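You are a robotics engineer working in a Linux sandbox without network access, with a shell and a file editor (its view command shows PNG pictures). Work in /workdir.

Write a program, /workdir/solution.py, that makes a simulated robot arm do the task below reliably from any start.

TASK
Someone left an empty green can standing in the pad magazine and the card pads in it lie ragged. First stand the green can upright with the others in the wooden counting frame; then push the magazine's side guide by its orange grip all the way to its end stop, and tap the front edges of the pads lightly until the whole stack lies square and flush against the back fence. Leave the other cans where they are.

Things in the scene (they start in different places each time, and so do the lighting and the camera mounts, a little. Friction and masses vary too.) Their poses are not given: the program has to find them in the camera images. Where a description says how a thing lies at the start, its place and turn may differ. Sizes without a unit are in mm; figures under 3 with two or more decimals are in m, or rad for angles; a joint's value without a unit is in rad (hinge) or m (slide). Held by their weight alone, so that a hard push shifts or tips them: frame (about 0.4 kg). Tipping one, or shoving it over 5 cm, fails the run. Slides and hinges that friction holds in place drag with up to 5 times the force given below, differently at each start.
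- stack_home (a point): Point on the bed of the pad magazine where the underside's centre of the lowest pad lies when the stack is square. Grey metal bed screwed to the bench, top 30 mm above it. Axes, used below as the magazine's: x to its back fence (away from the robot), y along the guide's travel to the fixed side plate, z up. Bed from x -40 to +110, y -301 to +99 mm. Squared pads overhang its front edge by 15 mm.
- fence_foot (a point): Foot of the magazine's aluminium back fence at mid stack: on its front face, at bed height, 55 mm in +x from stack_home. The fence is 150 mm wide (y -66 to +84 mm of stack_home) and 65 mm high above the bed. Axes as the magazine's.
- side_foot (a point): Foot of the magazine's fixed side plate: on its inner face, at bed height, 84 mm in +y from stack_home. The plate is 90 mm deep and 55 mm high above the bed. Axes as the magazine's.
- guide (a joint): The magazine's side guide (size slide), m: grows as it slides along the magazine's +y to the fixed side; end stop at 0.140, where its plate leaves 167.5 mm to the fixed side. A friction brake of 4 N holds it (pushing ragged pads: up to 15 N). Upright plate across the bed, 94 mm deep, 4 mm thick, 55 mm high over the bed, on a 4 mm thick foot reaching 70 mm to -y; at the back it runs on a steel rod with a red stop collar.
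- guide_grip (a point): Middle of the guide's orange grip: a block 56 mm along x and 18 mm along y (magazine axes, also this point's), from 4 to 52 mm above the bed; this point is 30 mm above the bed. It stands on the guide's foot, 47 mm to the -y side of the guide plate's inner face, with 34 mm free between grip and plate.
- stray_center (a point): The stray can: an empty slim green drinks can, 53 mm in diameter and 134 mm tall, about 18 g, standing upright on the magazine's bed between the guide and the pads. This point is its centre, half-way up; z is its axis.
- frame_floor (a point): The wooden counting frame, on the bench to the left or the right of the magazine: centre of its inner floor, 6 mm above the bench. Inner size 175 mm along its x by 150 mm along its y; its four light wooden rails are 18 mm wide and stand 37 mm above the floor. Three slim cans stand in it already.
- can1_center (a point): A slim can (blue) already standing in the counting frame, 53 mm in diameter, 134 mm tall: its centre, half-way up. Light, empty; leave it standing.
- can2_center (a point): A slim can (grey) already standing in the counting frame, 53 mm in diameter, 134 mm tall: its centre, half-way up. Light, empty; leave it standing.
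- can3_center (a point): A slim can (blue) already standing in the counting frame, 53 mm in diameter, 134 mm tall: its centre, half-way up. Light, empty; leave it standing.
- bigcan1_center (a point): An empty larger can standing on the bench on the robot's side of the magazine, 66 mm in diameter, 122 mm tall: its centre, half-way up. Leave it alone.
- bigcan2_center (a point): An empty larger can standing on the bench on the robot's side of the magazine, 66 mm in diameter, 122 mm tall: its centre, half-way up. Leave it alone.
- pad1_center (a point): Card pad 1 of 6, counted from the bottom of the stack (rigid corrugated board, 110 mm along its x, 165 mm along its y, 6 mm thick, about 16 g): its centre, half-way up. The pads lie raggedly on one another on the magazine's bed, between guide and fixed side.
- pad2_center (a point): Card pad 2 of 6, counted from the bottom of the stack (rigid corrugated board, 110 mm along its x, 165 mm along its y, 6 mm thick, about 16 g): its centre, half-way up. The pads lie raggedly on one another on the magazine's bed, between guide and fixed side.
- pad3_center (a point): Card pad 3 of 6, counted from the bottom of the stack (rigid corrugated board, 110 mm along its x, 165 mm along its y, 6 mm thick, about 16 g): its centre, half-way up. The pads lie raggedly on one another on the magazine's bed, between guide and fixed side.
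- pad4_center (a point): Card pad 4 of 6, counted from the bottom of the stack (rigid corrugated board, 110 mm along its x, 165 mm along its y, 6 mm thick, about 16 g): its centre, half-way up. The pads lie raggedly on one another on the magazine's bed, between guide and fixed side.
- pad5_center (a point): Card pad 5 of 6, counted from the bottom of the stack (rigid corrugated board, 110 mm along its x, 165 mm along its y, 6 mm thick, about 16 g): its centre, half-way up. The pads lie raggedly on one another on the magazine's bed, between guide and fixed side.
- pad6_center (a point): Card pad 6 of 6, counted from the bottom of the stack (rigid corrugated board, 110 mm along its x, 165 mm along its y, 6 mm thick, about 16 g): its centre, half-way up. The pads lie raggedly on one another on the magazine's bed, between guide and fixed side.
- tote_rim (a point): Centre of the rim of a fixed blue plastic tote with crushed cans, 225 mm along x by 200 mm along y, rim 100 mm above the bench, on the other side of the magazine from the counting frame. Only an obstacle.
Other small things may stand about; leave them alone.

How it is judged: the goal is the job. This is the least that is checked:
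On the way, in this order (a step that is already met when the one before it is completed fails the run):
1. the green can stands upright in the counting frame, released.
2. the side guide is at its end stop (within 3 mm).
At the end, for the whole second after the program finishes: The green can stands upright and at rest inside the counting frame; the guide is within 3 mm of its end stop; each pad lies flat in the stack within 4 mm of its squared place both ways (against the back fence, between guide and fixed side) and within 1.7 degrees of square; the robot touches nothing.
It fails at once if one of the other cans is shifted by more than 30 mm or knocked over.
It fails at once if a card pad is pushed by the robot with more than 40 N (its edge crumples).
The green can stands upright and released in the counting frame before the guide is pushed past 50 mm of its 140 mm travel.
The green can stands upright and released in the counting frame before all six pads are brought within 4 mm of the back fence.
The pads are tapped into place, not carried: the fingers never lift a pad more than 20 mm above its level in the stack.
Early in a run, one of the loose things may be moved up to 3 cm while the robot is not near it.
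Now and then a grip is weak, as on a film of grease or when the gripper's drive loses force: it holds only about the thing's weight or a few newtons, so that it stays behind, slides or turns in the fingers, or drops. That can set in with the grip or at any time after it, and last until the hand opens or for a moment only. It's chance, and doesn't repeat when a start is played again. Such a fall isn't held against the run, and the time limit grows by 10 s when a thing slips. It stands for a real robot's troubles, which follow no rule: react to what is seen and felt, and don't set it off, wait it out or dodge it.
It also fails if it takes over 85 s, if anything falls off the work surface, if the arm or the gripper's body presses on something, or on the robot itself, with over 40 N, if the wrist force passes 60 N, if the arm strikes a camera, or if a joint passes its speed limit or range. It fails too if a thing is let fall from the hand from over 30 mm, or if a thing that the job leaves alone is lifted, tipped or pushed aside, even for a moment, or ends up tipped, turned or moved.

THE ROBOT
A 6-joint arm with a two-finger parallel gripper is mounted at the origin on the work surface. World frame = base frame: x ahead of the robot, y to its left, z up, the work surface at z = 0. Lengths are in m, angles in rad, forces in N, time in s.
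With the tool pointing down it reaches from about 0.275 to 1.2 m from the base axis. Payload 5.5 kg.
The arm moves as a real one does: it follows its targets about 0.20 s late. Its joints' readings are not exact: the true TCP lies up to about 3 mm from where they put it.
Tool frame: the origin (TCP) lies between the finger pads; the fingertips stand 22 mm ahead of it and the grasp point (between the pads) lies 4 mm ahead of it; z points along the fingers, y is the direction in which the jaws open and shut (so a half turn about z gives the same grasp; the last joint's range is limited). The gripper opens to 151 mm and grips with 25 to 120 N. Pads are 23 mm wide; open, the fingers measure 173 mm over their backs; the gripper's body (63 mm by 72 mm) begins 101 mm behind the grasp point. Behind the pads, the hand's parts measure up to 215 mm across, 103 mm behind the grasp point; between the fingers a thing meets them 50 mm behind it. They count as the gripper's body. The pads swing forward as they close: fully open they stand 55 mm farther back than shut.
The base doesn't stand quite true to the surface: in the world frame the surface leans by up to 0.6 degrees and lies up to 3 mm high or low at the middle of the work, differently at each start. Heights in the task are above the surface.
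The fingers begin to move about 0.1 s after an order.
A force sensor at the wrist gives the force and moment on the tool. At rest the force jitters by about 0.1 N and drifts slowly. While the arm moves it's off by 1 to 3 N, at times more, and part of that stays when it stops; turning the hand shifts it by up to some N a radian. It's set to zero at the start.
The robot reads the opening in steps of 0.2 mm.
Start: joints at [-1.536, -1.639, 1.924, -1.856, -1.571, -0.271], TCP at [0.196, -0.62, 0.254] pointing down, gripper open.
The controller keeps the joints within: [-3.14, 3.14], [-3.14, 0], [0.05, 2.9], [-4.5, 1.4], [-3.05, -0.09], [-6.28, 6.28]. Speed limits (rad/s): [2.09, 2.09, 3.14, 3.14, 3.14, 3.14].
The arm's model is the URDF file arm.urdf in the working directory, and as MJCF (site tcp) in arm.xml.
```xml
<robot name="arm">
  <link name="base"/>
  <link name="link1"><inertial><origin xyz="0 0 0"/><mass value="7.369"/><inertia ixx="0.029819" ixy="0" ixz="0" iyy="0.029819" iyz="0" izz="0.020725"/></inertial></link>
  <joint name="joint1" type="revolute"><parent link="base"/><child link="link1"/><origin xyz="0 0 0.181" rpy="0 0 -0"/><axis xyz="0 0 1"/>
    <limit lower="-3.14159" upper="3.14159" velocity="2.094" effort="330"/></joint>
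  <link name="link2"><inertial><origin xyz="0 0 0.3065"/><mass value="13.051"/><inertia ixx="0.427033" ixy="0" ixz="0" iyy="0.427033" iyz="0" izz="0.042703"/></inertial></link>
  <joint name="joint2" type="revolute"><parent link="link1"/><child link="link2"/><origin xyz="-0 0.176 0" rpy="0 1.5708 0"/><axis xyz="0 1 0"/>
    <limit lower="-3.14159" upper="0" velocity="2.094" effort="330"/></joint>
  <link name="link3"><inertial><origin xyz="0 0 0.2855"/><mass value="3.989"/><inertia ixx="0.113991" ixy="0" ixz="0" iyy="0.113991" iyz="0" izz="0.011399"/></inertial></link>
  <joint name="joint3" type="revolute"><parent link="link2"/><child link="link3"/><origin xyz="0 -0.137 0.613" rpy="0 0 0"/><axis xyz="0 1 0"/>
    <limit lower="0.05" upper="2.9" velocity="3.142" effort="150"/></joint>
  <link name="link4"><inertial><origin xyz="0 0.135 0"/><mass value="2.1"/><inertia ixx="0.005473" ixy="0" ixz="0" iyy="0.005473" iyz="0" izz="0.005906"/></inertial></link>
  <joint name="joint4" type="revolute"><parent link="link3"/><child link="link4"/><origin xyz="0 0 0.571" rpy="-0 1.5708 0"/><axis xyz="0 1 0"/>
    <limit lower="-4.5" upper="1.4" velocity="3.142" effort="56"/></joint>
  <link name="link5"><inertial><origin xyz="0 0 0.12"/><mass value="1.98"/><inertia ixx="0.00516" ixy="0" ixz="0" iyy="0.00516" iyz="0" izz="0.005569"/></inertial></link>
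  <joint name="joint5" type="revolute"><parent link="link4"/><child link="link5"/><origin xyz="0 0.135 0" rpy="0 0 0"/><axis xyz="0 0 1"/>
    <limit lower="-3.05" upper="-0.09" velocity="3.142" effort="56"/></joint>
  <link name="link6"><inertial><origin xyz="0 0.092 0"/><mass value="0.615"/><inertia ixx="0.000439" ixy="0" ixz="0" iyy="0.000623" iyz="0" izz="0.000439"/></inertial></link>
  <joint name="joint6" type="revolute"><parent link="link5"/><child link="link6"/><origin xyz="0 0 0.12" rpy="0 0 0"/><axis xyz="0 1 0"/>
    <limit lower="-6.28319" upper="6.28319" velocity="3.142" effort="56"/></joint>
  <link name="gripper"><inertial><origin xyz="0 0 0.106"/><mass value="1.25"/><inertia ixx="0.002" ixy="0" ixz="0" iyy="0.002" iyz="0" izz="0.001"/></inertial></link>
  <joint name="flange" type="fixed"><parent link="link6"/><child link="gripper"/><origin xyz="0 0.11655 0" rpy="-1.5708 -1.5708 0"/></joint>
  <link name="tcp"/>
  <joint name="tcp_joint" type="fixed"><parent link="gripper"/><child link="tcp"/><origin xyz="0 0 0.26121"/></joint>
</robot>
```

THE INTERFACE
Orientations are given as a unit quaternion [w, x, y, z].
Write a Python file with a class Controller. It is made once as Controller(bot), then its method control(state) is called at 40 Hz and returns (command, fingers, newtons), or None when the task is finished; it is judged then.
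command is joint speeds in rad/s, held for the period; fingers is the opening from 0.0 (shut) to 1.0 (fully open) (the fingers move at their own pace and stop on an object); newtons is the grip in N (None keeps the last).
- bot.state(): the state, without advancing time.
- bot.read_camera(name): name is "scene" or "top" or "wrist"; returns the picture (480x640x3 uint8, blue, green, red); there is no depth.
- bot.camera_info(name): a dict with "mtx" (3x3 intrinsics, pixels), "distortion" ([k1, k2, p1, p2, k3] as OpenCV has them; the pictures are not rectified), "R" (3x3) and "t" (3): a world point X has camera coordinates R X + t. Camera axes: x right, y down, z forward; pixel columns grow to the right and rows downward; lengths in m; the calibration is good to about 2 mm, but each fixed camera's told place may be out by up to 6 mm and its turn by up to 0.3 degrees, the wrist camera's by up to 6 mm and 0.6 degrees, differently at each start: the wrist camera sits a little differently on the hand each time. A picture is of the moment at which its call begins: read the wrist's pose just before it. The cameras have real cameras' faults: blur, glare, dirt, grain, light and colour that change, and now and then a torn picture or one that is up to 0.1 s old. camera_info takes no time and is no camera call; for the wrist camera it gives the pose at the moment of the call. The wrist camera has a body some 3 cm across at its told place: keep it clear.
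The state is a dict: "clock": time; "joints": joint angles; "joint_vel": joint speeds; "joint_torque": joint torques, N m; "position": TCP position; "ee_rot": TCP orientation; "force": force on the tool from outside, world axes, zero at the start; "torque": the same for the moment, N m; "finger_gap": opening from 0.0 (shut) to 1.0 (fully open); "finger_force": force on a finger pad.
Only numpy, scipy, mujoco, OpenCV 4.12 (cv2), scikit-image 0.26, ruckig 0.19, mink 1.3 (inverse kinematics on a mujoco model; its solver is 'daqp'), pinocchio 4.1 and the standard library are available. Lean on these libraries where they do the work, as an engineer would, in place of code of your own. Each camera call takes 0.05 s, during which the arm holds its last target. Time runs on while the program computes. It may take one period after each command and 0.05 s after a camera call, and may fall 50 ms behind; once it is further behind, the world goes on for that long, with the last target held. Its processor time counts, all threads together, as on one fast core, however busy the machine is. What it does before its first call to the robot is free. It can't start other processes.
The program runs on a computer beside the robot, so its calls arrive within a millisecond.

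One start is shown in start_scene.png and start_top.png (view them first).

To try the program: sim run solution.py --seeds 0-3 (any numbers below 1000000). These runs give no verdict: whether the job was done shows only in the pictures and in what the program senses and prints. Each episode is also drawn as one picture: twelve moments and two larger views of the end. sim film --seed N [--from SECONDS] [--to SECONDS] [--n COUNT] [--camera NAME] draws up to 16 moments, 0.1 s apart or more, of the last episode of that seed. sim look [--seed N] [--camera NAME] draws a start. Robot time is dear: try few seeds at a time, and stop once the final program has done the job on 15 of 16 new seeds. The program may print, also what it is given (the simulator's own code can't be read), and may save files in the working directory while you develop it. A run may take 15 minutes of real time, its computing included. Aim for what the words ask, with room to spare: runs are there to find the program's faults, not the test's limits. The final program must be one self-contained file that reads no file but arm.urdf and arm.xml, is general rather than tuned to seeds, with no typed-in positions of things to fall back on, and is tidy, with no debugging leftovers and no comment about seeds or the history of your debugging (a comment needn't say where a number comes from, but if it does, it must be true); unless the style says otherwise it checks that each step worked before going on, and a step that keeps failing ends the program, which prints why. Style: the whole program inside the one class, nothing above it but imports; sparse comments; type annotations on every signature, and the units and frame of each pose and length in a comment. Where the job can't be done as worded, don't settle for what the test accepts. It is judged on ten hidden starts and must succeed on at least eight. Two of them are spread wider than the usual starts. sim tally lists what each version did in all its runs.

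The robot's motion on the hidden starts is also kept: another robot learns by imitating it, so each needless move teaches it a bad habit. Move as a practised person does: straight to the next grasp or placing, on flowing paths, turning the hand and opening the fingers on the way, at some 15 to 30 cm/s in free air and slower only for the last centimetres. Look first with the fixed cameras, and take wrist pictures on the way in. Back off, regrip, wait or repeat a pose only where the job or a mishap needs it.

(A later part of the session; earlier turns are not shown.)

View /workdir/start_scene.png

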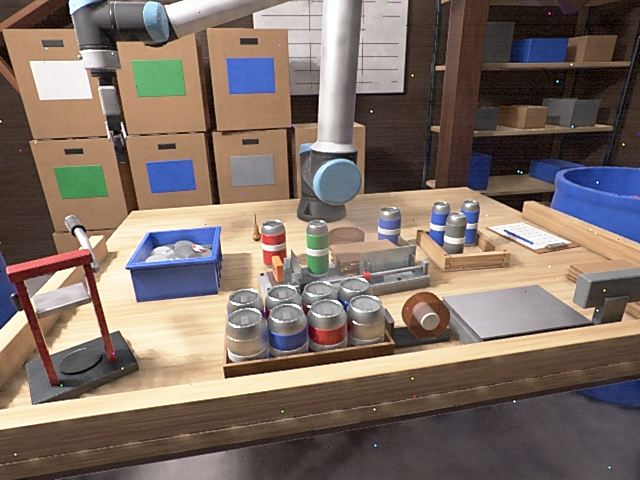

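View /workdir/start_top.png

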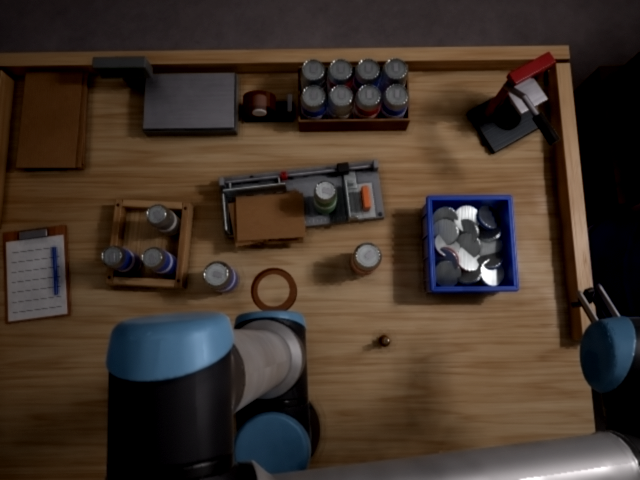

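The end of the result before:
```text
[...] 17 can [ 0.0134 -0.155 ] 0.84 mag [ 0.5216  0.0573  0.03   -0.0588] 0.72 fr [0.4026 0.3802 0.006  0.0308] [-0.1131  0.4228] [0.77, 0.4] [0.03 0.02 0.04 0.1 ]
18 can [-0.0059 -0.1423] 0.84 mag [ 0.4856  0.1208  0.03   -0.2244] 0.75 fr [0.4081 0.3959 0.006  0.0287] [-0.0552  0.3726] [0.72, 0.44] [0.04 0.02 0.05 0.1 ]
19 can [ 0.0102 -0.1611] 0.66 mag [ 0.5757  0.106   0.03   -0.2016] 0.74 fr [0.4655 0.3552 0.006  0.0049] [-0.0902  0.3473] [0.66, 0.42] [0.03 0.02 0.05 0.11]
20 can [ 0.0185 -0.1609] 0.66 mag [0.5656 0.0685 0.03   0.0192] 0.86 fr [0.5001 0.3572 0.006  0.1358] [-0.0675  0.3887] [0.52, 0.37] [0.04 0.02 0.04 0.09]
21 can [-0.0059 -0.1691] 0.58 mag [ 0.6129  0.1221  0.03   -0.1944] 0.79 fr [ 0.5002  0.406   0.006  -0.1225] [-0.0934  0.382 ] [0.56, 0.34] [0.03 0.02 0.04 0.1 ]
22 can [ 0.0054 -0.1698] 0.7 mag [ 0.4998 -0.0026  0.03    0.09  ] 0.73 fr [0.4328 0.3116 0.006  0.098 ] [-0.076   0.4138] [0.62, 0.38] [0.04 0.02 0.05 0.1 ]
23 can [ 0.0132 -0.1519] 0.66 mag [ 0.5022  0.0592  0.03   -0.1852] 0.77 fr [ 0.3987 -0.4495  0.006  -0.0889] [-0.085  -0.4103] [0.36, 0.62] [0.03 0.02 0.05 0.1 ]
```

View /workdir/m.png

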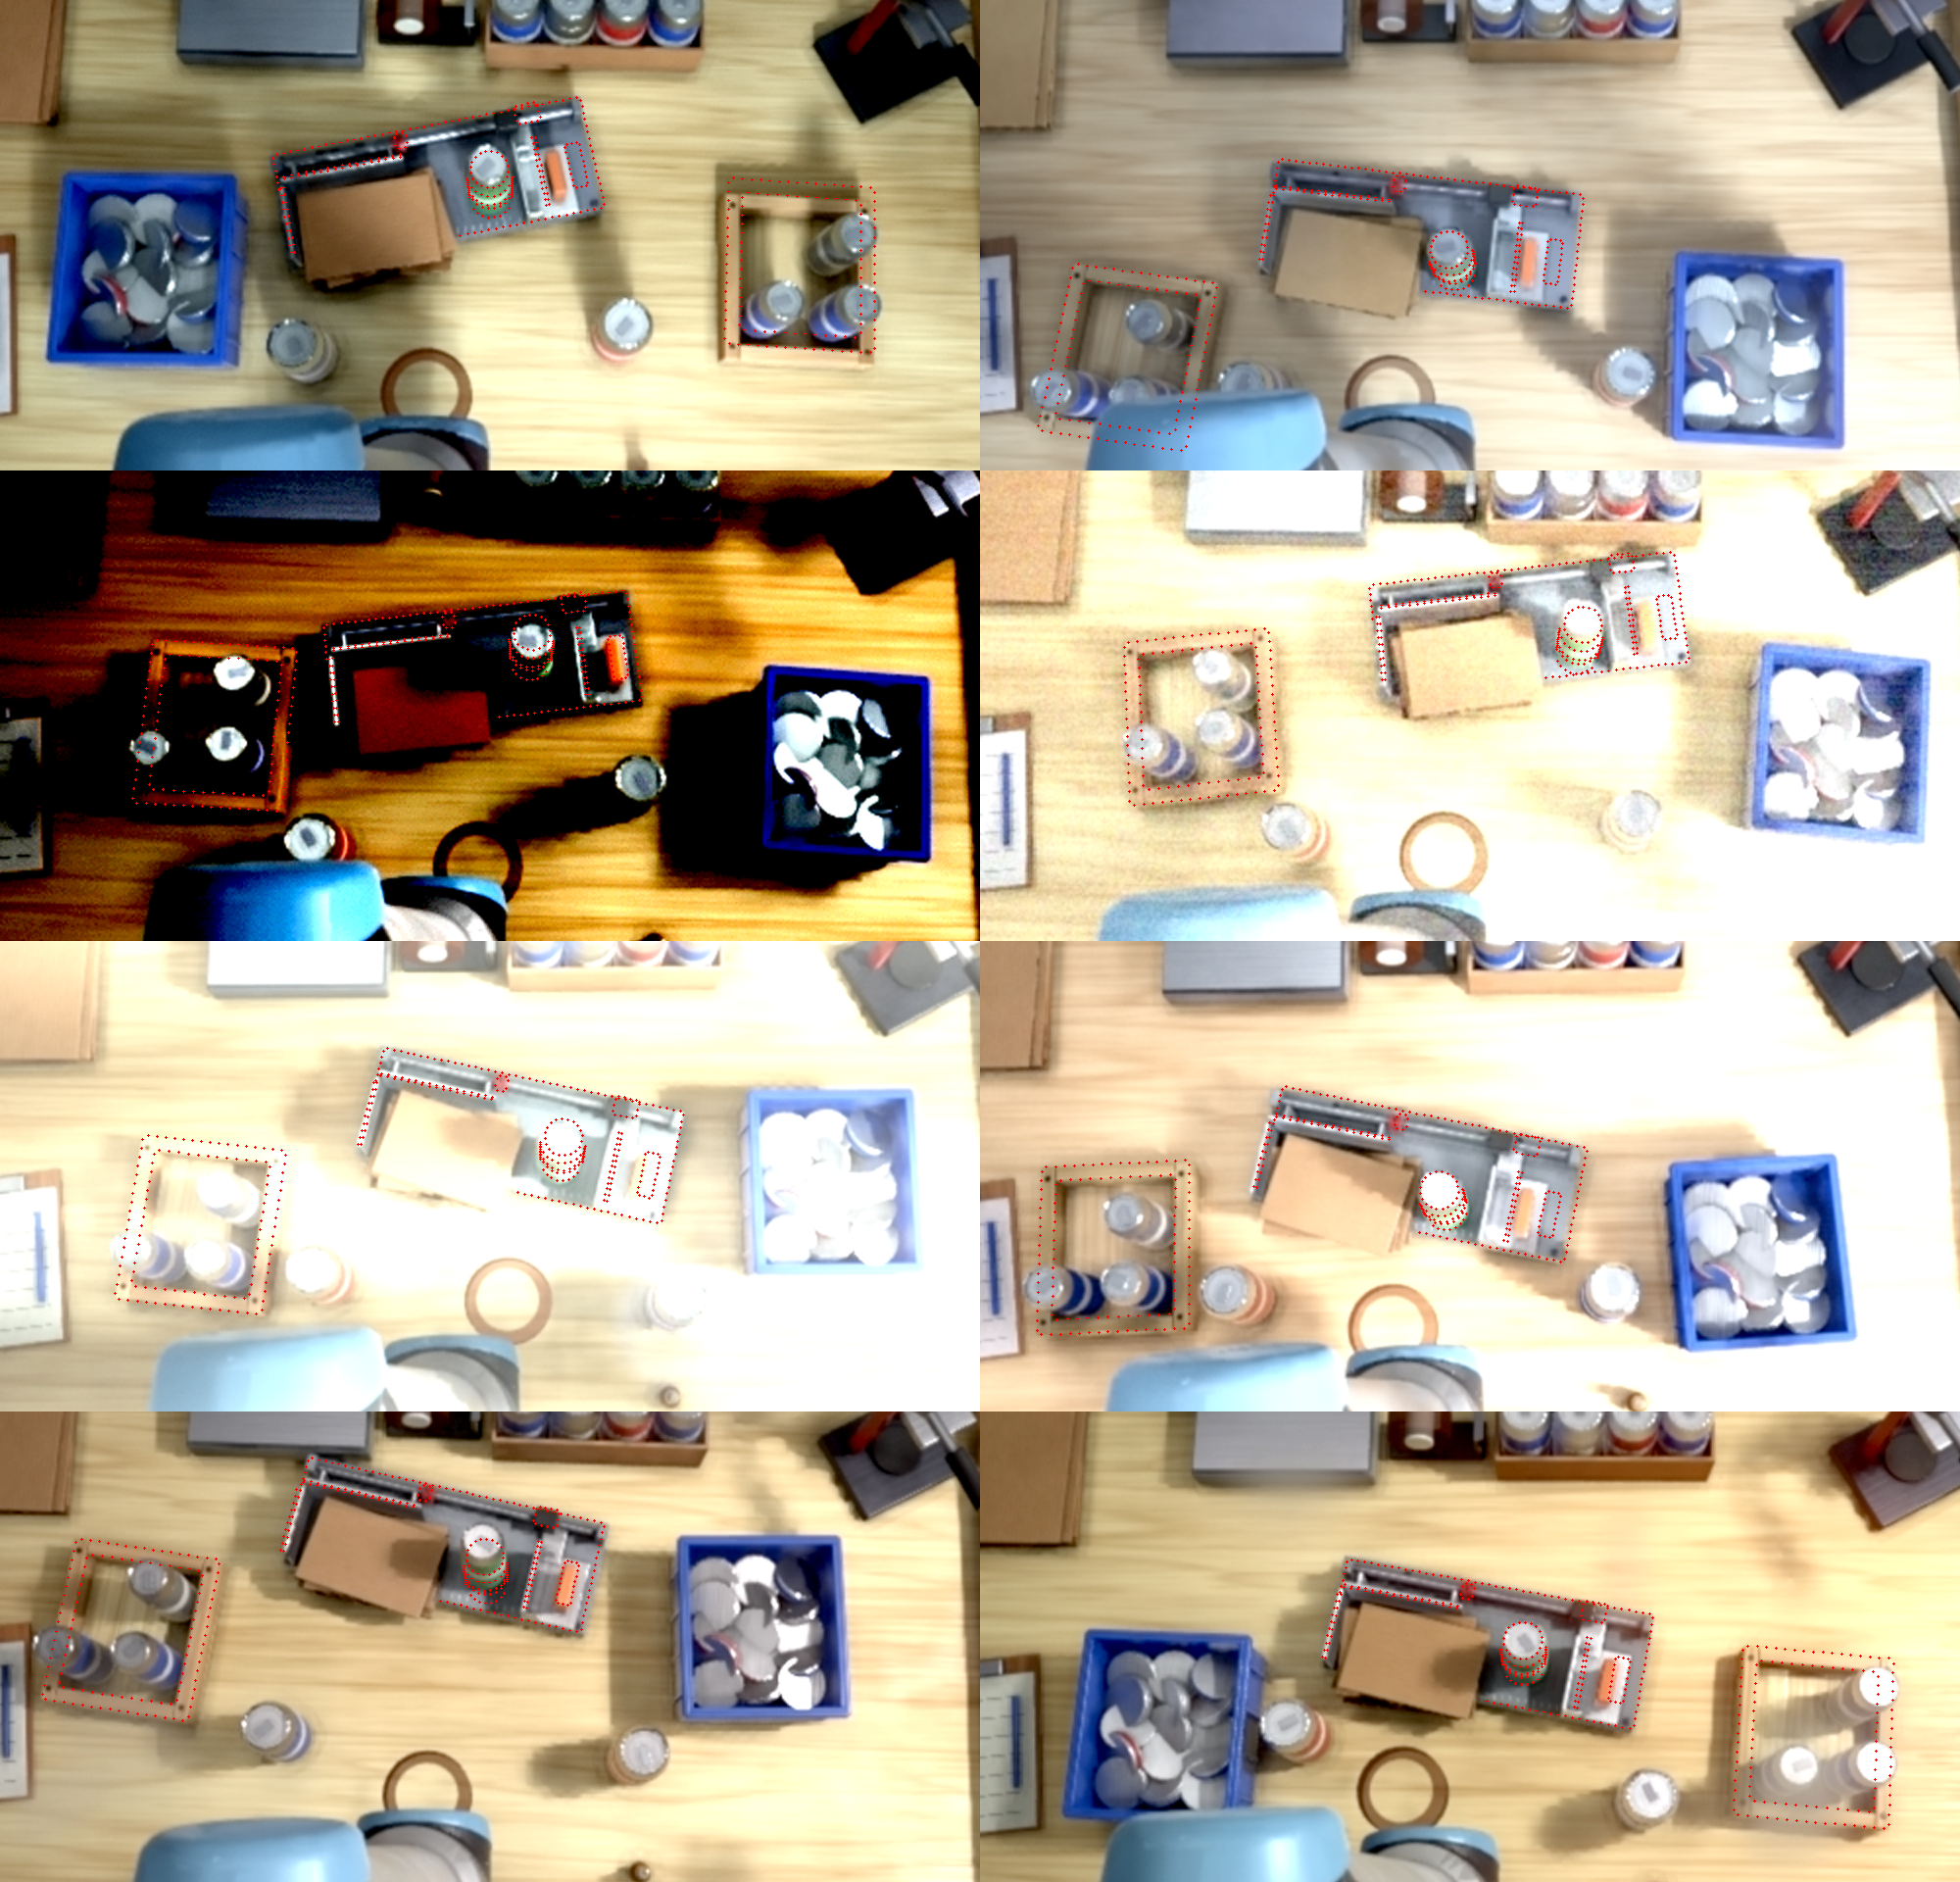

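```bash
cd /workdir; cat > solution.py <<'E'
import itertools
from collections.abc import Callable, Generator, Sequence
from types import SimpleNamespace
from typing import Any

import cv2
import mink
import mujoco
import numpy as np
import ruckig
from scipy.spatial.transform import Rotation


class Controller:
    """Stands the green can in the frame, pushes the guide home and taps the pads square.

    Units are m, rad, s and N unless a comment says mm. A thing's pose is (x, y, z, yaw) in the
    world frame. A hand pose is the TCP's (x, y, z, yaw, tilt) in the world frame: fingers down at
    tilt 0, tilted about the jaw axis. The job is a generator that yields once per control period.
    """

    Step = Generator[None, None, Any]

    PERIOD = 0.025
    LAG = 0.2
    JOINT_SPEED = 0.8 * np.array([2.09, 2.09, 3.14, 3.14, 3.14, 3.14])
    FAST, NEAR, SLOW, CREEP = 0.28, 0.15, 0.07, 0.012  # m/s
    GRIP = 30.0
    TRIES = 3

    # Hand, m, tool frame.
    FULL_GAP = 0.151
    SHUT_TIP = 0.022
    LINK = 0.0793
    FINGER_WIDTH, FINGER_THICKNESS = 0.023, 0.011

    # Cans and counting frame, m; heights above the bench.
    CAN_RADIUS, CAN_HEIGHT = 0.0265, 0.134
    GRASP_DEPTH = 0.042
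    FLOOR = 0.006
    FRAME_HALF = np.array([0.0875, 0.075])

    # Magazine, m; BED is above the bench, the rest is in the magazine's frame (at stack_home).
    BED = 0.030
    TRAVEL = 0.140
    GRIP_FACE = np.array([0.007, -0.2795])
    STACK_FRONT, STACK_TOP = -0.055, 0.036

    def __init__(self, bot: Any) -> None:
        cv2.setNumThreads(1)
        self.bot = bot
        self.arm = mink.Configuration(mujoco.MjModel.from_xml_path("arm.xml"))
        self.reach = mink.FrameTask("tcp", "site", position_cost=1.0, orientation_cost=1.0)
        self.build_outlines()
        self.lens_maps: dict[str, tuple] = {}
        self.mount = np.eye(4)  # tool frame as the told wrist camera sees it, in the tool frame
        self.state = bot.state()
        self.joints = np.array(self.state["joints"])
        tool = self.tool(self.state)
        self.goal = np.r_[tool[:3, 3], np.arctan2(tool[1, 0], tool[0, 0]), 0.0]
        self.strokes: list[SimpleNamespace] = []
        self.lead = 0.0
        self.gap = self.FULL_GAP
        self.job = self.run()

    def control(self, state: dict) -> tuple[np.ndarray, float, float] | None:
        self.state = state
        try:
            next(self.job)
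        except StopIteration:
            return None
        except RuntimeError as reason:
            print(f"Stopped: {reason}")
            return None
        self.state = self.bot.state()
        wanted = self.solve(self.planned(self.now() + self.PERIOD + self.lead), self.joints)
        speeds = (wanted - self.joints) / self.PERIOD
        speeds /= max(1.0, np.max(np.abs(speeds) / self.JOINT_SPEED))
        self.joints = self.joints + speeds * self.PERIOD
        return speeds, self.gap / self.FULL_GAP, self.GRIP

    # ---------------------------------------------------------------- the job

    def run(self) -> Step:
        yield from self.survey()
        yield from self.pick_can()
        yield from self.place_can()
        yield from self.push_guide()
        yield from self.tap_pads()
        yield from self.settle()

    def survey(self) -> Step:
        """Finds everything with the fixed cameras and calibrates the wrist camera on the fingers."""
        for _ in range(self.TRIES):
            wrist = self.picture("wrist", hide_hand=False)
            wrist.matrix = wrist.matrix @ wrist.tool
            mount, fingers = self.fit([wrist], self.fingers_outline, np.zeros(4),
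                                      (0.009, 0.009, 0.006, 0.012), (0.0015, 0.0015, 0.003, 0.012))
            views = [self.picture("top"), self.picture("scene")]
            self.can, can = self.find_green_can(views)
            middle = np.array([0.0, -0.16, 0.0])  # of the gap the can stands in, magazine frame
            pose, magazine = self.fit(views[:1], self.magazine_outline - middle, self.can,
                                      (0.06, 0.06, 0, 0.56), (0.007, 0.007, 0, 0.04))
            self.magazine = np.r_[self.to_world(pose, -middle), pose[3]]
            self.frame, frame = max(
                (self.fit(views, self.frame_outline,
                          np.array([pose[0] - 0.07, pose[1] + 0.05 + side, self.FLOOR, 0.0]),
                          (0.14, 0.15, 0, 0.35), (0.009, 0.009, 0, 0.07))
                 for side in (-0.4, 0.4)), key=lambda found: found[1])
            self.note('survey', mount, fingers, self.can, can, self.magazine, magazine, self.frame, frame)
            if fingers > 0.7 and min(can, magazine, frame) > 0.35:
                self.mount = self.transforms(mount[None])[0]
                self.others = self.find_framed_cans(views)
                self.slide = self.find_guide(views[0], self.magazine, 0.025, 0.035)[0]
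                self.note('others', self.others, self.slide)
                return
            yield
        raise RuntimeError("the cameras don't show the can, the magazine, the frame and the fingers")

    def pick_can(self) -> Step:
        opening = 0.09
        self.move(self.hand(self.can + [0, 0, 0.23, 0], self.magazine[3]), self.FAST)
        yield from self.until(0.9)
        self.gap = opening
        cans, magazines = [], []
        for count in range(8):
            view = yield from self.glance()
            can, score = self.fit([view], self.can_outline, self.can, (0.04, 0.04, 0, 0),
                                  (0.003, 0.003, 0, 0), facing=True)
            yield
            magazines.append(self.refit_magazine(view, 0.024))
            self.note('can', can, score, magazines[-1])
            if score > 0.5:
                cans.append(can)
                self.can = can
                height = 0.23 if count == 0 else self.CAN_HEIGHT + 0.035
                self.move(self.hand(can + [0, 0, height, 0], self.magazine[3]), self.NEAR)
                if count >= 2 and len(cans) > 1 and np.linalg.norm(can - cans[-2]) < 0.004:
                    break
            yield from self.wait(0.55 if count == 0 else 0.2)
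        else:
            raise RuntimeError("the wrist camera doesn't show the green can")
        self.magazine = np.median([m for m, _ in magazines], axis=0)
        self.slide = self.find_guide(view, magazines[-1][0], self.slide, 0.02)[0]
        height = self.CAN_HEIGHT - self.GRASP_DEPTH + self.tip(2 * self.CAN_RADIUS)
        yield from self.until(0.3)
        self.move(self.hand(self.can + [0, 0, height, 0], self.magazine[3]), self.SLOW * 1.4)
        yield from self.until(0.05)
        self.gap = 0.0
        yield from self.wait(0.3)
        for _ in range(30):
            yield
            if self.state["finger_force"] > 0.6 * self.GRIP:
                break
        self.hang = height
        self.note('grasped', self.state["finger_gap"] * 151, self.state["finger_force"])

    def place_can(self) -> Step:
        clear = self.FLOOR + self.CAN_HEIGHT + 0.022
        spot = self.free_spot()
        self.move(np.r_[self.goal[:2], clear + self.hang, self.goal[3:]], self.FAST)
        yield from self.until(0.5)
        self.move(np.r_[spot[:2], clear + self.hang, spot[3], 0], self.FAST)
        yield from self.until(0.7)
        for count in range(3):
            view = yield from self.glance()
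            self.frame, score = self.fit([view], self.frame_outline, self.frame,
                                         (0.04, 0.04, 0, 0.12), (0.004, 0.004, 0, 0.04))
            yield
            self.others = self.find_framed_cans([view])
            spot = self.free_spot()
            self.note('frame', self.frame, score, self.others, spot)
            self.move(np.r_[spot[:2], clear + self.hang, spot[3], 0], self.NEAR)
            yield from self.wait(0.15)
        yield from self.until(0.1)
        self.move(np.r_[spot[:2], self.FLOOR + self.hang + 0.008, spot[3], 0], self.NEAR)
        yield from self.until(0.15)
        felt = yield from self.feel(np.array([0, 0, -1.0]), 0.018, 0.02, 3.0)
        self.note('down', felt, self.state["position"][2] - self.hang)
        self.gap = 2 * self.CAN_RADIUS + 0.013
        yield from self.wait(0.3)
        self.move(np.r_[self.goal[:2], clear + self.SHUT_TIP + 0.02, self.goal[3:]], self.FAST)
        yield from self.until(0.25)

    def push_guide(self) -> Step:
        def behind_grip(slide: float, tip_height: float) -> np.ndarray:
            x, y = self.GRIP_FACE + [0, slide - self.FINGER_THICKNESS]
            return self.hand(self.to_world(self.magazine, (x, y, tip_height + self.SHUT_TIP)),
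                             self.magazine[3])

        self.move(behind_grip(self.slide - 0.01, 0.15), self.FAST)
        yield from self.wait(0.4)
        self.gap = 0.0
        yield from self.until(0.3)
        self.move(behind_grip(self.slide - 0.01, 0.025), self.NEAR)
        for _ in range(2):
            yield from self.wait(0.25)
            view = yield from self.glance()
            magazine, score = self.refit_magazine(view, 0.012)
            self.note('guide', magazine, score, self.slide, self.find_guide(view, magazine, self.slide, 0.02))
        yield from self.until(0.1)
        along = np.array([-np.sin(self.magazine[3]), np.cos(self.magazine[3]), 0])
        self.move(behind_grip(self.TRAVEL - 0.006, 0.025), self.SLOW)
        yield from self.until(0.0)
        felt = yield from self.feel(along, 0.012, self.CREEP, 12.0)
        self.note('stop', felt, self.to_local(self.magazine, self.state["position"]) - np.r_[self.GRIP_FACE + [0, .14 - .011], 0])
        self.move(self.goal - np.r_[0.008 * along, 0, 0], self.SLOW)
        yield from self.until(0.15)
        self.move(self.goal + [0, 0, 0.06, 0, 0], self.FAST)
        yield from self.until(0.25)

    def tap_pads(self) -> Step:
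        spread = 0.06

        def before_stack(front: float, tip_height: float) -> np.ndarray:
            point = (front - self.FINGER_WIDTH / 2, 0, tip_height + self.tip(spread))
            return self.hand(self.to_world(self.magazine, point), self.magazine[3])

        self.move(before_stack(-0.095, 0.085), self.FAST)
        self.gap = spread
        yield from self.until(0.3)
        for _ in range(2):
            view = yield from self.glance()
            magazine, score = self.refit_magazine(view, 0.012)
            self.note('tap', magazine, score, self.find_guide(view, magazine, self.TRAVEL, 0.02))
            yield from self.wait(0.3)
        self.move(before_stack(-0.095, -0.001), self.NEAR)
        yield from self.until(0.1)
        inward = np.array([np.cos(self.magazine[3]), np.sin(self.magazine[3]), 0])
        self.move(before_stack(self.STACK_FRONT - 0.007, -0.001), 0.04)
        yield from self.until(0.0)
        felt = yield from self.feel(inward, 0.012, 0.008, 5.0)
        self.note('fence', felt, self.to_local(self.magazine, self.state["position"]) + [0.0115, 0, 0])
        self.move(before_stack(self.STACK_FRONT - 0.015, -0.001), self.SLOW)
        yield from self.until(0.15)
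        self.move(before_stack(self.STACK_FRONT - 0.015, 0.1), self.NEAR)
        yield from self.settle()
        yield from self.glance()

    def note(self, *a):
        pass

    def free_spot(self) -> np.ndarray:
        """Pose for the can in the frame that best clears rails and cans; its yaw is the hand's."""
        room = self.FRAME_HALF - self.CAN_RADIUS
        grid = self.lattice(np.r_[room, 0, 0], np.array([0.002, 0.002, 0, 0]))[:, :3]
        spots = self.to_world(self.frame, grid)
        to_cans = np.linalg.norm(spots[:, None, :2] - self.others[:, :2], axis=2).min(axis=1)
        to_rails = (room - np.abs(grid[:, :2])).min(axis=1)
        spot = spots[np.argmax(np.minimum(to_cans - 2 * self.CAN_RADIUS, 1.3 * to_rails))]
        yaws = self.magazine[3] + np.linspace(-np.pi / 2, np.pi / 2, 37)
        poses = np.c_[np.tile(spot, (len(yaws), 1)), yaws]
        cans = np.abs([self.to_local(pose, self.others[:, :3])[:, :2] for pose in poses])
        hand = np.array([self.FINGER_WIDTH / 2 + 0.003, self.CAN_RADIUS + 0.022])
        gaps = np.linalg.norm(np.maximum(cans - hand, 0), axis=2).min(axis=1) - self.CAN_RADIUS
        return poses[np.argmax(np.minimum(gaps, 0.014) - 0.003 * np.abs(yaws - self.goal[3]))]

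    # ---------------------------------------------------------------- motion

    def now(self) -> float:
        return self.state["clock"]

    def tip(self, gap: float) -> float:
        """How far the fingertips stand ahead of the TCP at this opening, m."""
        return self.SHUT_TIP - self.LINK + np.sqrt(self.LINK**2 - (gap / 2) ** 2)

    @staticmethod
    def hand(point: np.ndarray, yaw: float, tilt: float = 0.0) -> np.ndarray:
        return np.r_[point[:3], yaw, tilt]

    def move(self, goal: np.ndarray, speed: float) -> None:
        """Starts a straight stroke to a hand pose. Strokes that overlap in time blend."""
        shift = goal - self.goal
        length = max(np.linalg.norm(shift[:3]), 0.2 * np.linalg.norm(shift[3:]))
        if length < 1e-5:
            return
        limits = ruckig.InputParameter(1)
        limits.target_position = [length]
        limits.max_velocity, limits.max_acceleration, limits.max_jerk = [speed], [0.9], [5.0]
        profile = ruckig.Trajectory(1)
        ruckig.Ruckig(1).calculate(limits, profile)
        self.strokes.append(SimpleNamespace(start=self.now(), end=self.now() + profile.duration,
                                            profile=profile, length=length, way=shift / length))
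        self.goal = np.array(goal)

    def planned(self, time: float) -> np.ndarray:
        self.strokes = [s for s in self.strokes if s.end > self.now()]
        return self.goal - sum(s.way * (s.length - s.profile.at_time(time - s.start)[0][0])
                               for s in self.strokes if s.end > time)

    def solve(self, pose: np.ndarray, joints: np.ndarray) -> np.ndarray:
        turn = Rotation.from_euler("ZYX", [pose[3], pose[4], np.pi]).as_matrix()
        self.reach.set_target(mink.SE3.from_rotation_and_translation(mink.SO3.from_matrix(turn), pose[:3]))
        self.arm.update(joints)
        for _ in range(2):
            self.arm.integrate_inplace(mink.solve_ik(self.arm, [self.reach], 1.0, "daqp", 1e-8), 1.0)
        return self.arm.q

    def wait(self, seconds: float) -> Step:
        end = self.now() + seconds
        while self.now() < end:
            yield

    def until(self, seconds_left: float) -> Step:
        while any(s.end - self.now() > seconds_left for s in self.strokes):
            yield

    def settle(self) -> Step:
        yield from self.until(0.0)
        yield from self.wait(1.5 * self.LAG)

    def halt(self) -> None:
        """Drops the strokes under way and pulls the target back to where the hand is."""
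        self.goal = np.r_[self.state["position"], self.planned(self.now())[3:]]
        self.strokes = []

    def feel(self, way: np.ndarray, distance: float, speed: float, newtons: float) -> Step:
        """Creeps along a world direction until resistance rises by `newtons`; True if it did."""
        forces = []
        self.move(self.goal + np.r_[distance * way, 0, 0], speed)
        end = self.strokes[-1].end + self.LAG
        while self.now() < end:
            forces.append(-self.state["force"] @ way)
            if forces[-1] - np.median(forces[:6]) > newtons:
                self.halt()
                return True
            yield
        return False

    # ---------------------------------------------------------------- geometry

    @staticmethod
    def tool(state: dict) -> np.ndarray:
        """Tool frame in the world frame, 4 x 4."""
        frame = np.eye(4)
        frame[:3, :3] = Rotation.from_quat(state["ee_rot"], scalar_first=True).as_matrix()
        frame[:3, 3] = state["position"]
        return frame

    @staticmethod
    def transforms(poses: np.ndarray) -> np.ndarray:
        frames = np.tile(np.eye(4), (len(poses), 1, 1))
        cos, sin = np.cos(poses[:, 3]), np.sin(poses[:, 3])
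        frames[:, 0, 0], frames[:, 0, 1], frames[:, 1, 0], frames[:, 1, 1] = cos, -sin, sin, cos
        frames[:, :3, 3] = poses[:, :3]
        return frames

    def to_world(self, pose: np.ndarray, points: Sequence) -> np.ndarray:
        return np.asarray(points) @ self.transforms(pose[None])[0, :3, :3].T + pose[:3]

    def to_local(self, pose: np.ndarray, points: np.ndarray) -> np.ndarray:
        return (points - pose[:3]) @ self.transforms(pose[None])[0, :3, :3]

    @staticmethod
    def lattice(reach: np.ndarray, step: np.ndarray) -> np.ndarray:
        axes = [s * np.arange(-round(r / s), round(r / s) + 1) if r else [0.0] for r, s in zip(reach, step)]
        return np.stack(np.meshgrid(*axes), axis=-1).reshape(-1, len(axes))

    def build_outlines(self) -> None:
        """Visible edges of each thing as short segments, m; written in mm, in the thing's frame."""

        def segments(lines: list, length: float) -> np.ndarray:
            pieces = []
            for line in lines:
                for a, b in itertools.pairwise(np.array(line, float)):
                    count = max(1, round(np.linalg.norm(b - a) / length))
                    pieces += itertools.pairwise(np.linspace(a, b, count + 1))
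            return np.array(pieces) / 1000

        def box(x0: float, x1: float, y0: float, y1: float, z: float) -> list:
            return [(x0, y0, z), (x1, y0, z), (x1, y1, z), (x0, y1, z), (x0, y0, z)]

        def arc(radius: float, z: float, degrees: float, count: int) -> list:
            angles = np.radians(np.linspace(-degrees, degrees, count))
            return [(radius * np.cos(a), radius * np.sin(a), z) for a in angles]

        # Fully open fingers, tool frame.
        self.fingers_outline = segments([line for s in (-1, 1) for line in (
            [(11.5, s * 84, -35.5), (11.5, s * 75.5, -35.5), (-11.5, s * 75.5, -35.5), (-11.5, s * 75.5, -47)],
            [(10.7, s * 85.3, -37), (10.7, s * 85.3, -63)])], 1.5)
        # Lid, label bands and flanks; origin at the can's foot, x towards the camera.
        self.can_outline = segments(
            [arc(21.3, 134, 180, 21)] + [arc(26.5, z, 65, 9) for z in (9, 56, 73.5, 112)]
            + [[(3, s * 26.3, 20), (3, s * 26.3, 115)] for s in (-1, 1)], 9)
        # Bed, fence, side plate and stop collar.
        self.magazine_outline = segments(
            [[(-40, -110, 0), (-40, -301, 0), (110, -301, 0), (110, 99, 0), (60, 99, 0)],
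             box(55, 58, -66, 84, 65), box(-39, 51, 84, 88, 55), box(80, 100, -71, -57, 22)], 8)
        # Grip, plate and carriage of the guide at slide 0, magazine frame.
        self.guide_outline = segments(
            [box(-21, 35, -279.5, -261.5, 52), box(-40, 54, -227.5, -223.5, 55), box(79, 101, -241, -211, 34)], 5)
        self.frame_outline = segments([box(-87.5, 87.5, -75, 75, 37), box(-105.5, 105.5, -93, 93, 37)], 12)

    # ---------------------------------------------------------------- vision

    def glance(self) -> Step:
        """Wrist picture on the move; the target runs ahead first, as it stands still meanwhile."""
        self.lead = self.PERIOD
        yield
        self.lead = 0.0
        view = self.picture("wrist")
        yield
        return view

    def picture(self, name: str, hide_hand: bool = True) -> SimpleNamespace:
        """Rectified picture, its world-to-pixel matrix and its edge fields from sharp to blurred."""
        state, info = self.bot.state(), self.bot.camera_info(name)
        image = self.bot.read_camera(name)
        if name not in self.lens_maps:
            self.lens_maps[name] = cv2.initUndistortRectifyMap(
                info["mtx"], info["distortion"], None, info["mtx"], image.shape[1::-1], cv2.CV_16SC2)
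        image = cv2.remap(image, *self.lens_maps[name], cv2.INTER_LINEAR, borderMode=cv2.BORDER_REPLICATE)
        tool = self.tool(state)
        matrix = info["mtx"] @ np.c_[info["R"], info["t"]]
        if name == "wrist":
            matrix = matrix @ tool @ self.mount @ np.linalg.inv(tool)
        view = SimpleNamespace(image=image, matrix=matrix, tool=tool,
                               eye=-np.linalg.solve(matrix[:, :3], matrix[:, 3]))

        # Edge direction as a double-angle vector, scaled by the local contrast.
        smooth = cv2.GaussianBlur(cv2.sqrt(image.astype(np.float32) + 4), (0, 0), 0.8)
        dx, dy = cv2.Sobel(smooth, -1, 1, 0), cv2.Sobel(smooth, -1, 0, 1)
        xx, yy, xy = (cv2.transform(a * b, np.ones((1, 3))) for a, b in ((dx, dx), (dy, dy), (dx, dy)))
        energy = xx + yy + 1e-6
        contrast = cv2.GaussianBlur(energy, (0, 0), 3) + 3 * np.median(energy[::5, ::5]) + 0.05
        scale = cv2.sqrt(energy * contrast)
        field = cv2.merge([(yy - xx) / scale, -2 * xy / scale])
        if name == "wrist" and hide_hand:
            self.blank_hand(view, field, state["finger_gap"] * self.FULL_GAP)
        view.fields = [field, 1.3 * cv2.GaussianBlur(field, (0, 0), 1.2), 2 * cv2.GaussianBlur(field, (0, 0), 2.5)]
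        return view

    def blank_hand(self, view: SimpleNamespace, field: np.ndarray, gap: float) -> None:
        inner, tip = gap / 2, self.tip(gap)
        pad = [(inner - 0.001, tip + 0.001), (inner + 0.013, tip + 0.001),
               (inner - 0.001, tip - 0.04), (inner + 0.013, tip - 0.04)]
        links = [(inner, tip - 0.04), (inner + 0.035, tip - 0.05), (0.0, -0.1), (0.035, -0.14)]
        for side, (corners, half) in itertools.product((-1, 1), ((pad, 0.013), (links, 0.024))):
            points = np.array([(x, side * y, z) for y, z in corners for x in (-half, half)])  # tool frame
            pixels = self.project(view, points @ view.tool[:3, :3].T + view.tool[:3, 3])
            cv2.fillConvexPoly(field, cv2.convexHull(pixels.astype(np.int32)), (0, 0))

    @staticmethod
    def project(view: SimpleNamespace, points: np.ndarray) -> np.ndarray:
        rays = points @ view.matrix[:, :3].T + view.matrix[:, 3]
        return (rays[..., :2] / rays[..., 2:]).astype(np.float32)

    def match(self, views: list, outline: np.ndarray, poses: np.ndarray, blur: int, facing: bool = False) -> np.ndarray:
        """How well the outline lies on edges at each pose: about 0 for chance, 1 for a clear match."""
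        ends = [np.c_[outline[:, k], np.ones(len(outline))].T.astype(np.float32) for k in (0, 1)]
        scores = np.zeros(len(poses))
        for view, first in itertools.product(views, range(0, len(poses), 500)):
            batch = poses[first:first + 500].copy()
            if facing:
                batch[:, 3] = np.arctan2(view.eye[1] - batch[:, 1], view.eye[0] - batch[:, 0])
            matrices = (view.matrix @ self.transforms(batch)).astype(np.float32)
            (u0, v0), (u1, v1) = ((r[:, 0] / r[:, 2], r[:, 1] / r[:, 2]) for r in (matrices @ e for e in ends))
            edge = cv2.remap(view.fields[blur], (u0 + u1) / 2, (v0 + v1) / 2, cv2.INTER_LINEAR)
            du, dv = u1 - u0, v1 - v0
            along = (edge[..., 0] * (du * du - dv * dv) + edge[..., 1] * 2 * du * dv) / (du * du + dv * dv + 1e-6)
            scores[first:first + 500] += along.mean(axis=1) / len(views)
        return scores

    def fit(self, views: list, outline: np.ndarray, guess: np.ndarray, reach: Sequence, step: Sequence,
            facing: bool = False) -> tuple[np.ndarray, float]:
        """Best pose within `reach` of the guess, and its match: a grid search, then ever finer steps."""
        step = np.array(step)
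        poses = guess + self.lattice(reach, step)
        best = poses[np.argsort(-self.match(views, outline, poses, 2, facing))[:6]]
        around = self.lattice(step, step)
        for share, blur in ((0.6, 1), (0.4, 1), (0.25, 0), (0.15, 0), (0.08, 0), (0.04, 0)):
            poses = best[:, None] + share * around
            scores = self.match(views, outline, poses.reshape(-1, 4), blur, facing).reshape(len(best), -1)
            best = poses[np.arange(len(best)), scores.argmax(axis=1)]
            if blur == 0:
                best = best[[scores.max(axis=1).argmax()]]
        return best[0], scores.max()

    def greenness(self, view: SimpleNamespace, points: np.ndarray) -> np.ndarray:
        """Mean greenness, 0 to 1, of each row of world points."""
        colour = cv2.remap(cv2.GaussianBlur(view.image, (0, 0), 1), self.project(view, points), None, cv2.INTER_LINEAR)
        blue, green, red = cv2.split(colour.astype(np.float32))
        return np.clip(5 * (green - np.maximum(red, blue)) / (green + 20), 0, 1).mean(axis=1)

    def find_green_can(self, views: list) -> tuple[np.ndarray, float]:
        # All of the bench that lies in front of the robot, at the height of the bed.
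        poses = np.array([0.55, 0, self.BED, 0]) + self.lattice((0.27, 0.55, 0, 0), (0.006, 0.006, 0, 0))
        label = poses[:, None, :3] + np.outer((0.02, 0.035, 0.05, 0.08, 0.09, 0.1), (0, 0, 1))
        green = np.mean([self.greenness(view, label) for view in views], axis=0)
        likely = np.argsort(-green)[:400]
        best = likely[np.argmax(self.match(views, self.can_outline, poses[likely], 2, True) + green[likely])]
        return self.fit(views, self.can_outline, poses[best], (0.006, 0.006, 0, 0), (0.003, 0.003, 0, 0), True)

    def find_framed_cans(self, views: list) -> np.ndarray:
        room = self.FRAME_HALF - self.CAN_RADIUS + 0.012
        points = self.to_world(self.frame, self.lattice((*room, 0), (0.003, 0.003, 0)))
        poses = np.c_[points, np.zeros(len(points))]
        scores = self.match(views, self.can_outline, poses, 2, True)
        cans = []
        for _ in range(3):
            can, score = self.fit(views, self.can_outline, poses[scores.argmax()], (0.003, 0.003, 0, 0), (0.003, 0.003, 0, 0), True)
            cans.append(can)
            self.note('   framed', self.to_local(self.frame, can[:3]), score)
            scores[np.linalg.norm(poses - can, axis=1) < 1.9 * self.CAN_RADIUS] = -1
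        return np.array(cans)

    def refit_magazine(self, view: SimpleNamespace, reach: float) -> tuple[np.ndarray, float]:
        return self.fit([view], self.magazine_outline, np.r_[self.magazine[:2], self.BED, self.magazine[3]],
                        (reach, reach, 0.004, 0.02), (0.003, 0.003, 0.004, 0.02))

    def find_guide(self, view: SimpleNamespace, magazine: np.ndarray, guess: float, reach: float) -> tuple[float, float]:
        """The guide's slide along the magazine, m, and its match."""
        slides = guess + np.arange(-reach, reach, 0.0005)
        poses = np.c_[self.to_world(magazine, np.outer(slides, (0, 1, 0))), np.full(len(slides), magazine[3])]
        scores = self.match([view], self.guide_outline, poses, 1)
        return slides[scores.argmax()], scores.max()
E
cat > logger.py <<'E'

import pickle as _pk, time as _tm
np.set_printoptions(precision=4,suppress=True,linewidth=200)
_C=Controller
class _Bot:
    def __init__(s,b): s.b=b; s.pics=[]
    def state(s): return s.b.state()
    def camera_info(s,n): s.i=s.b.camera_info(n); return s.i
    def read_camera(s,n):
        st=s.b.state(); im=s.b.read_camera(n); s.pics.append((n,s.i,im,st)); return im
class Controller(_C):
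    def __init__(s,bot):
        s.log=[]; s.notes=[]; super().__init__(_Bot(bot))
    def note(s,*a):
        s.notes.append((s.now(),len(s.bot.pics)-1,a))
        print(f'{s.now():.2f}',*[round(float(x),4) if isinstance(x,(float,np.floating)) else str(x).replace('\n','').replace('np.float64','').replace('array','') for x in a])
    def control(s,st):
        r=super().control(st)
        s.log.append((st,s.goal.copy(),None if r is None else r[:2]))
        if r is None:
            f=f'd/r_{_tm.time():.4f}.pk'; print('LOG',f)
            _pk.dump(dict(log=s.log,pics=s.bot.pics,notes=s.notes,mount=s.mount,mag=getattr(s,'magazine',None),frame=getattr(s,'frame',None)),open(f,'wb'))
        return r
E
cat > go.sh <<'E'
cat solution.py logger.py $2 > dev.py; sim run dev.py --seeds $1 > o.txt; mkdir -p r
python - <<'P'
import re,shutil
t=open('o.txt').read()
for blk in re.split(r'(?m)^(?=seed \d+: )',t):
    m=re.search(r'LOG (\S+)',blk)
    if m: shutil.move(m[1],'r/%s.pk'%re.match(r'seed (\d+)',blk)[1])
P
cat o.txt
E
bash go.sh 0,5
```

```text
seed 0: ran (22.89 s, 0.17 s of it while the program computed)
  peaks (forces smoothed over 0.04 s; joint_speed as a share of its limit): {'wrist_N': 28.92, 'joint_speed': 0.33}
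  printed:
    0.00 survey [-0.0014  0.0015 -0.0019 -0.0085] 1.3351 [ 0.5603 -0.1556  0.03    0.    ] 0.6918 [ 0.5981  0.0099  0.03   -0.2428] 0.8278 [ 0.4806 -0.453   0.006   0.0602] 0.7653
    0.00    framed [-0.046   0.0391  0.    ] 0.6537
    0.00    framed [ 0.0272 -0.0437  0.    ] 0.5684
    0.00    framed [-0.047  -0.0457  0.    ] 0.4833
    0.00 others [[ 0.4324 -0.4168  0.006   0.    ] [ 0.5104 -0.495   0.006   0.    ] [ 0.4365 -0.5014  0.006   0.    ]] 0.004
    1.84 can [ 0.5696 -0.173   0.03    0.    ] 0.3149 (([ 0.5937,  0.0194,  0.0306, -0.215 ]), (0.29383930563926697))
    2.52 can [ 0.5784 -0.1557  0.03    0.    ] 0.9026 (([ 0.5962,  0.0143,  0.0324, -0.2442]), (0.7576021552085876))
    2.87 can [ 0.5783 -0.1571  0.03    0.    ] 1.0332 (([ 0.5957,  0.0136,  0.0305, -0.2464]), (0.8830363154411316))
    4.19 grasped 52.3373 27.6213
    5.57    framed [-0.0456  0.0394  0.    ] 1.0788
    5.57    framed [ 0.0266 -0.0438  0.    ] 0.8218
    5.57    framed [-0.0473 -0.0461  0.    ] 0.7271
    5.57 frame [ 0.4805 -0.4495  0.006   0.0558] 0.6149 [[ 0.4327 -0.4127  0.006   0.    ] [ 0.5095 -0.4918  0.006   0.    ] [ 0.4358 -0.4982  0.006   0.    ]] [ 0.5207 -0.4172  0.006  -1.0296]
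    5.84    framed [-0.0469  0.041   0.    ] 1.0834
    5.84    framed [ 0.0246 -0.0431  0.    ] 0.8792
    5.84    framed [-0.0485 -0.0439  0.    ] 0.9073
    5.84 frame [ 0.4824 -0.4511  0.006   0.065 ] 0.5702 [[ 0.4329 -0.4133  0.006   0.    ] [ 0.5097 -0.4925  0.006   0.    ] [ 0.4368 -0.498   0.006   0.    ]] [ 0.5223 -0.4184  0.006  -1.0296]
    6.14    framed [-0.0475 -0.0479  0.    ] 0.9632
    6.14    framed [-0.0473  0.0379  0.    ] 1.0855
    6.14    framed [ 0.0281 -0.0447  0.    ] 0.7747
    6.14 frame [ 0.4824 -0.4487  0.006   0.0474] 0.5426 [[ 0.4372 -0.4988  0.006   0.    ] [ 0.4333 -0.4131  0.006   0.    ] [ 0.5126 -0.492   0.006   0.    ]] [ 0.5229 -0.4167  0.006  -1.0296]
    8.24 down True 0.0047
    10.27 guide [ 0.5944  0.0113  0.0308 -0.2434] 0.4452 0.0025 ((0.0010000000000000425), (0.6511862874031067))
    10.62 guide [ 0.5942  0.0114  0.0254 -0.2428] 0.4551 0.0025 ((0.0005000000000000421), (0.6424744725227356))
    13.97 stop True [ 0.0004 -0.0026  0.0476]
    15.69 tap [ 0.5957  0.0141  0.0285 -0.2456] 0.5741 ((0.13700000000000004), (0.8596258163452148))
    16.12 tap [ 0.596   0.0128  0.0281 -0.2472] 0.2775 ((0.14150000000000004), (0.5877085328102112))
    19.52 fence True [-0.0545  0.      0.0149]
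    LOG d/r_1799224360.2318.pk
seed 5: stopped at 9.21 s: the force at the wrist passed 60 N (9.21 s, 0.16 s of it while the program computed)
  peaks (forces smoothed over 0.04 s; joint_speed as a share of its limit): {'wrist_N': 60.76, 'joint_speed': 0.35}
  printed:
    0.00 survey [0.0053 0.0018 0.0036 0.0025] 1.2815 [ 0.4501 -0.0368  0.03    0.    ] 0.7571 [ 0.4788  0.1104  0.03   -0.1224] 0.8568 [ 0.3427  0.3704  0.006  -0.1456] 0.6101
    0.00    framed [-0.0593  0.0416  0.    ] 0.395
    0.00    framed [ 0.039  -0.0452  0.    ] 0.3507
    0.00    framed [-0.0041 -0.033   0.    ] 0.3396
    0.00 others [[0.2901 0.4202 0.006  0.    ] [0.3747 0.32   0.006  0.    ] [0.3338 0.3384 0.006  0.    ]] 0.0315
    2.01 can [ 0.4539 -0.0326  0.03    0.    ] 0.6434 (([ 0.4748,  0.1057,  0.0293, -0.1098]), (0.2973955273628235))
    2.68 can [ 0.4552 -0.0342  0.03    0.    ] 0.8794 (([ 0.4754,  0.1125,  0.0264, -0.106 ]), (0.6923028826713562))
    3.01 can [ 0.4543 -0.0358  0.03    0.    ] 0.9774 (([ 0.4754,  0.1121,  0.0281, -0.1062]), (0.991913378238678))
    4.36 grasped 52.3373 26.257
    6.31    framed [-0.058   0.0454  0.    ] 0.8175
    6.31    framed [ 0.0376 -0.0473  0.    ] 0.7487
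    6.31    framed [ 0.0696 -0.0034  0.    ] 0.2658
    6.31 frame [ 0.341   0.3708  0.006  -0.1396] 0.597 [[0.2898 0.4239 0.006  0.    ] [0.3716 0.3187 0.006  0.    ] [0.4094 0.3577 0.006  0.    ]] [ 0.2952  0.3469  0.006  -0.7171]
    6.58    framed [-0.0578  0.0443  0.    ] 0.8154
    6.58    framed [0.0684 0.0191 0.    ] 0.2497
    6.58    framed [ 0.0676 -0.0486  0.    ] 0.2899
    6.58 frame [ 0.3418  0.3705  0.006  -0.1328] 0.4714 [[0.2904 0.4221 0.006  0.    ] [0.4121 0.3804 0.006  0.    ] [0.4023 0.3133 0.006  0.    ]] [ 0.3244  0.3466  0.006  -0.7171]
    6.88    framed [-0.0379  0.0456  0.    ] 0.4406
    6.88    framed [ 0.0082 -0.003   0.    ] 0.3651
    6.88    framed [0.0644 0.013  0.    ] 0.3608
    6.88 frame [ 0.3434  0.3691  0.006  -0.1372] 0.6658 [[0.3121 0.4194 0.006  0.    ] [0.3511 0.365  0.006  0.    ] [0.409  0.3731 0.006  0.    ]] [0.2889 0.3402 0.006  0.4174]
seed 0 drawn, picture: /workdir/pics/film_28_0.png
seed 5 drawn, picture: /workdir/pics/film_28_5.png
2 run
```

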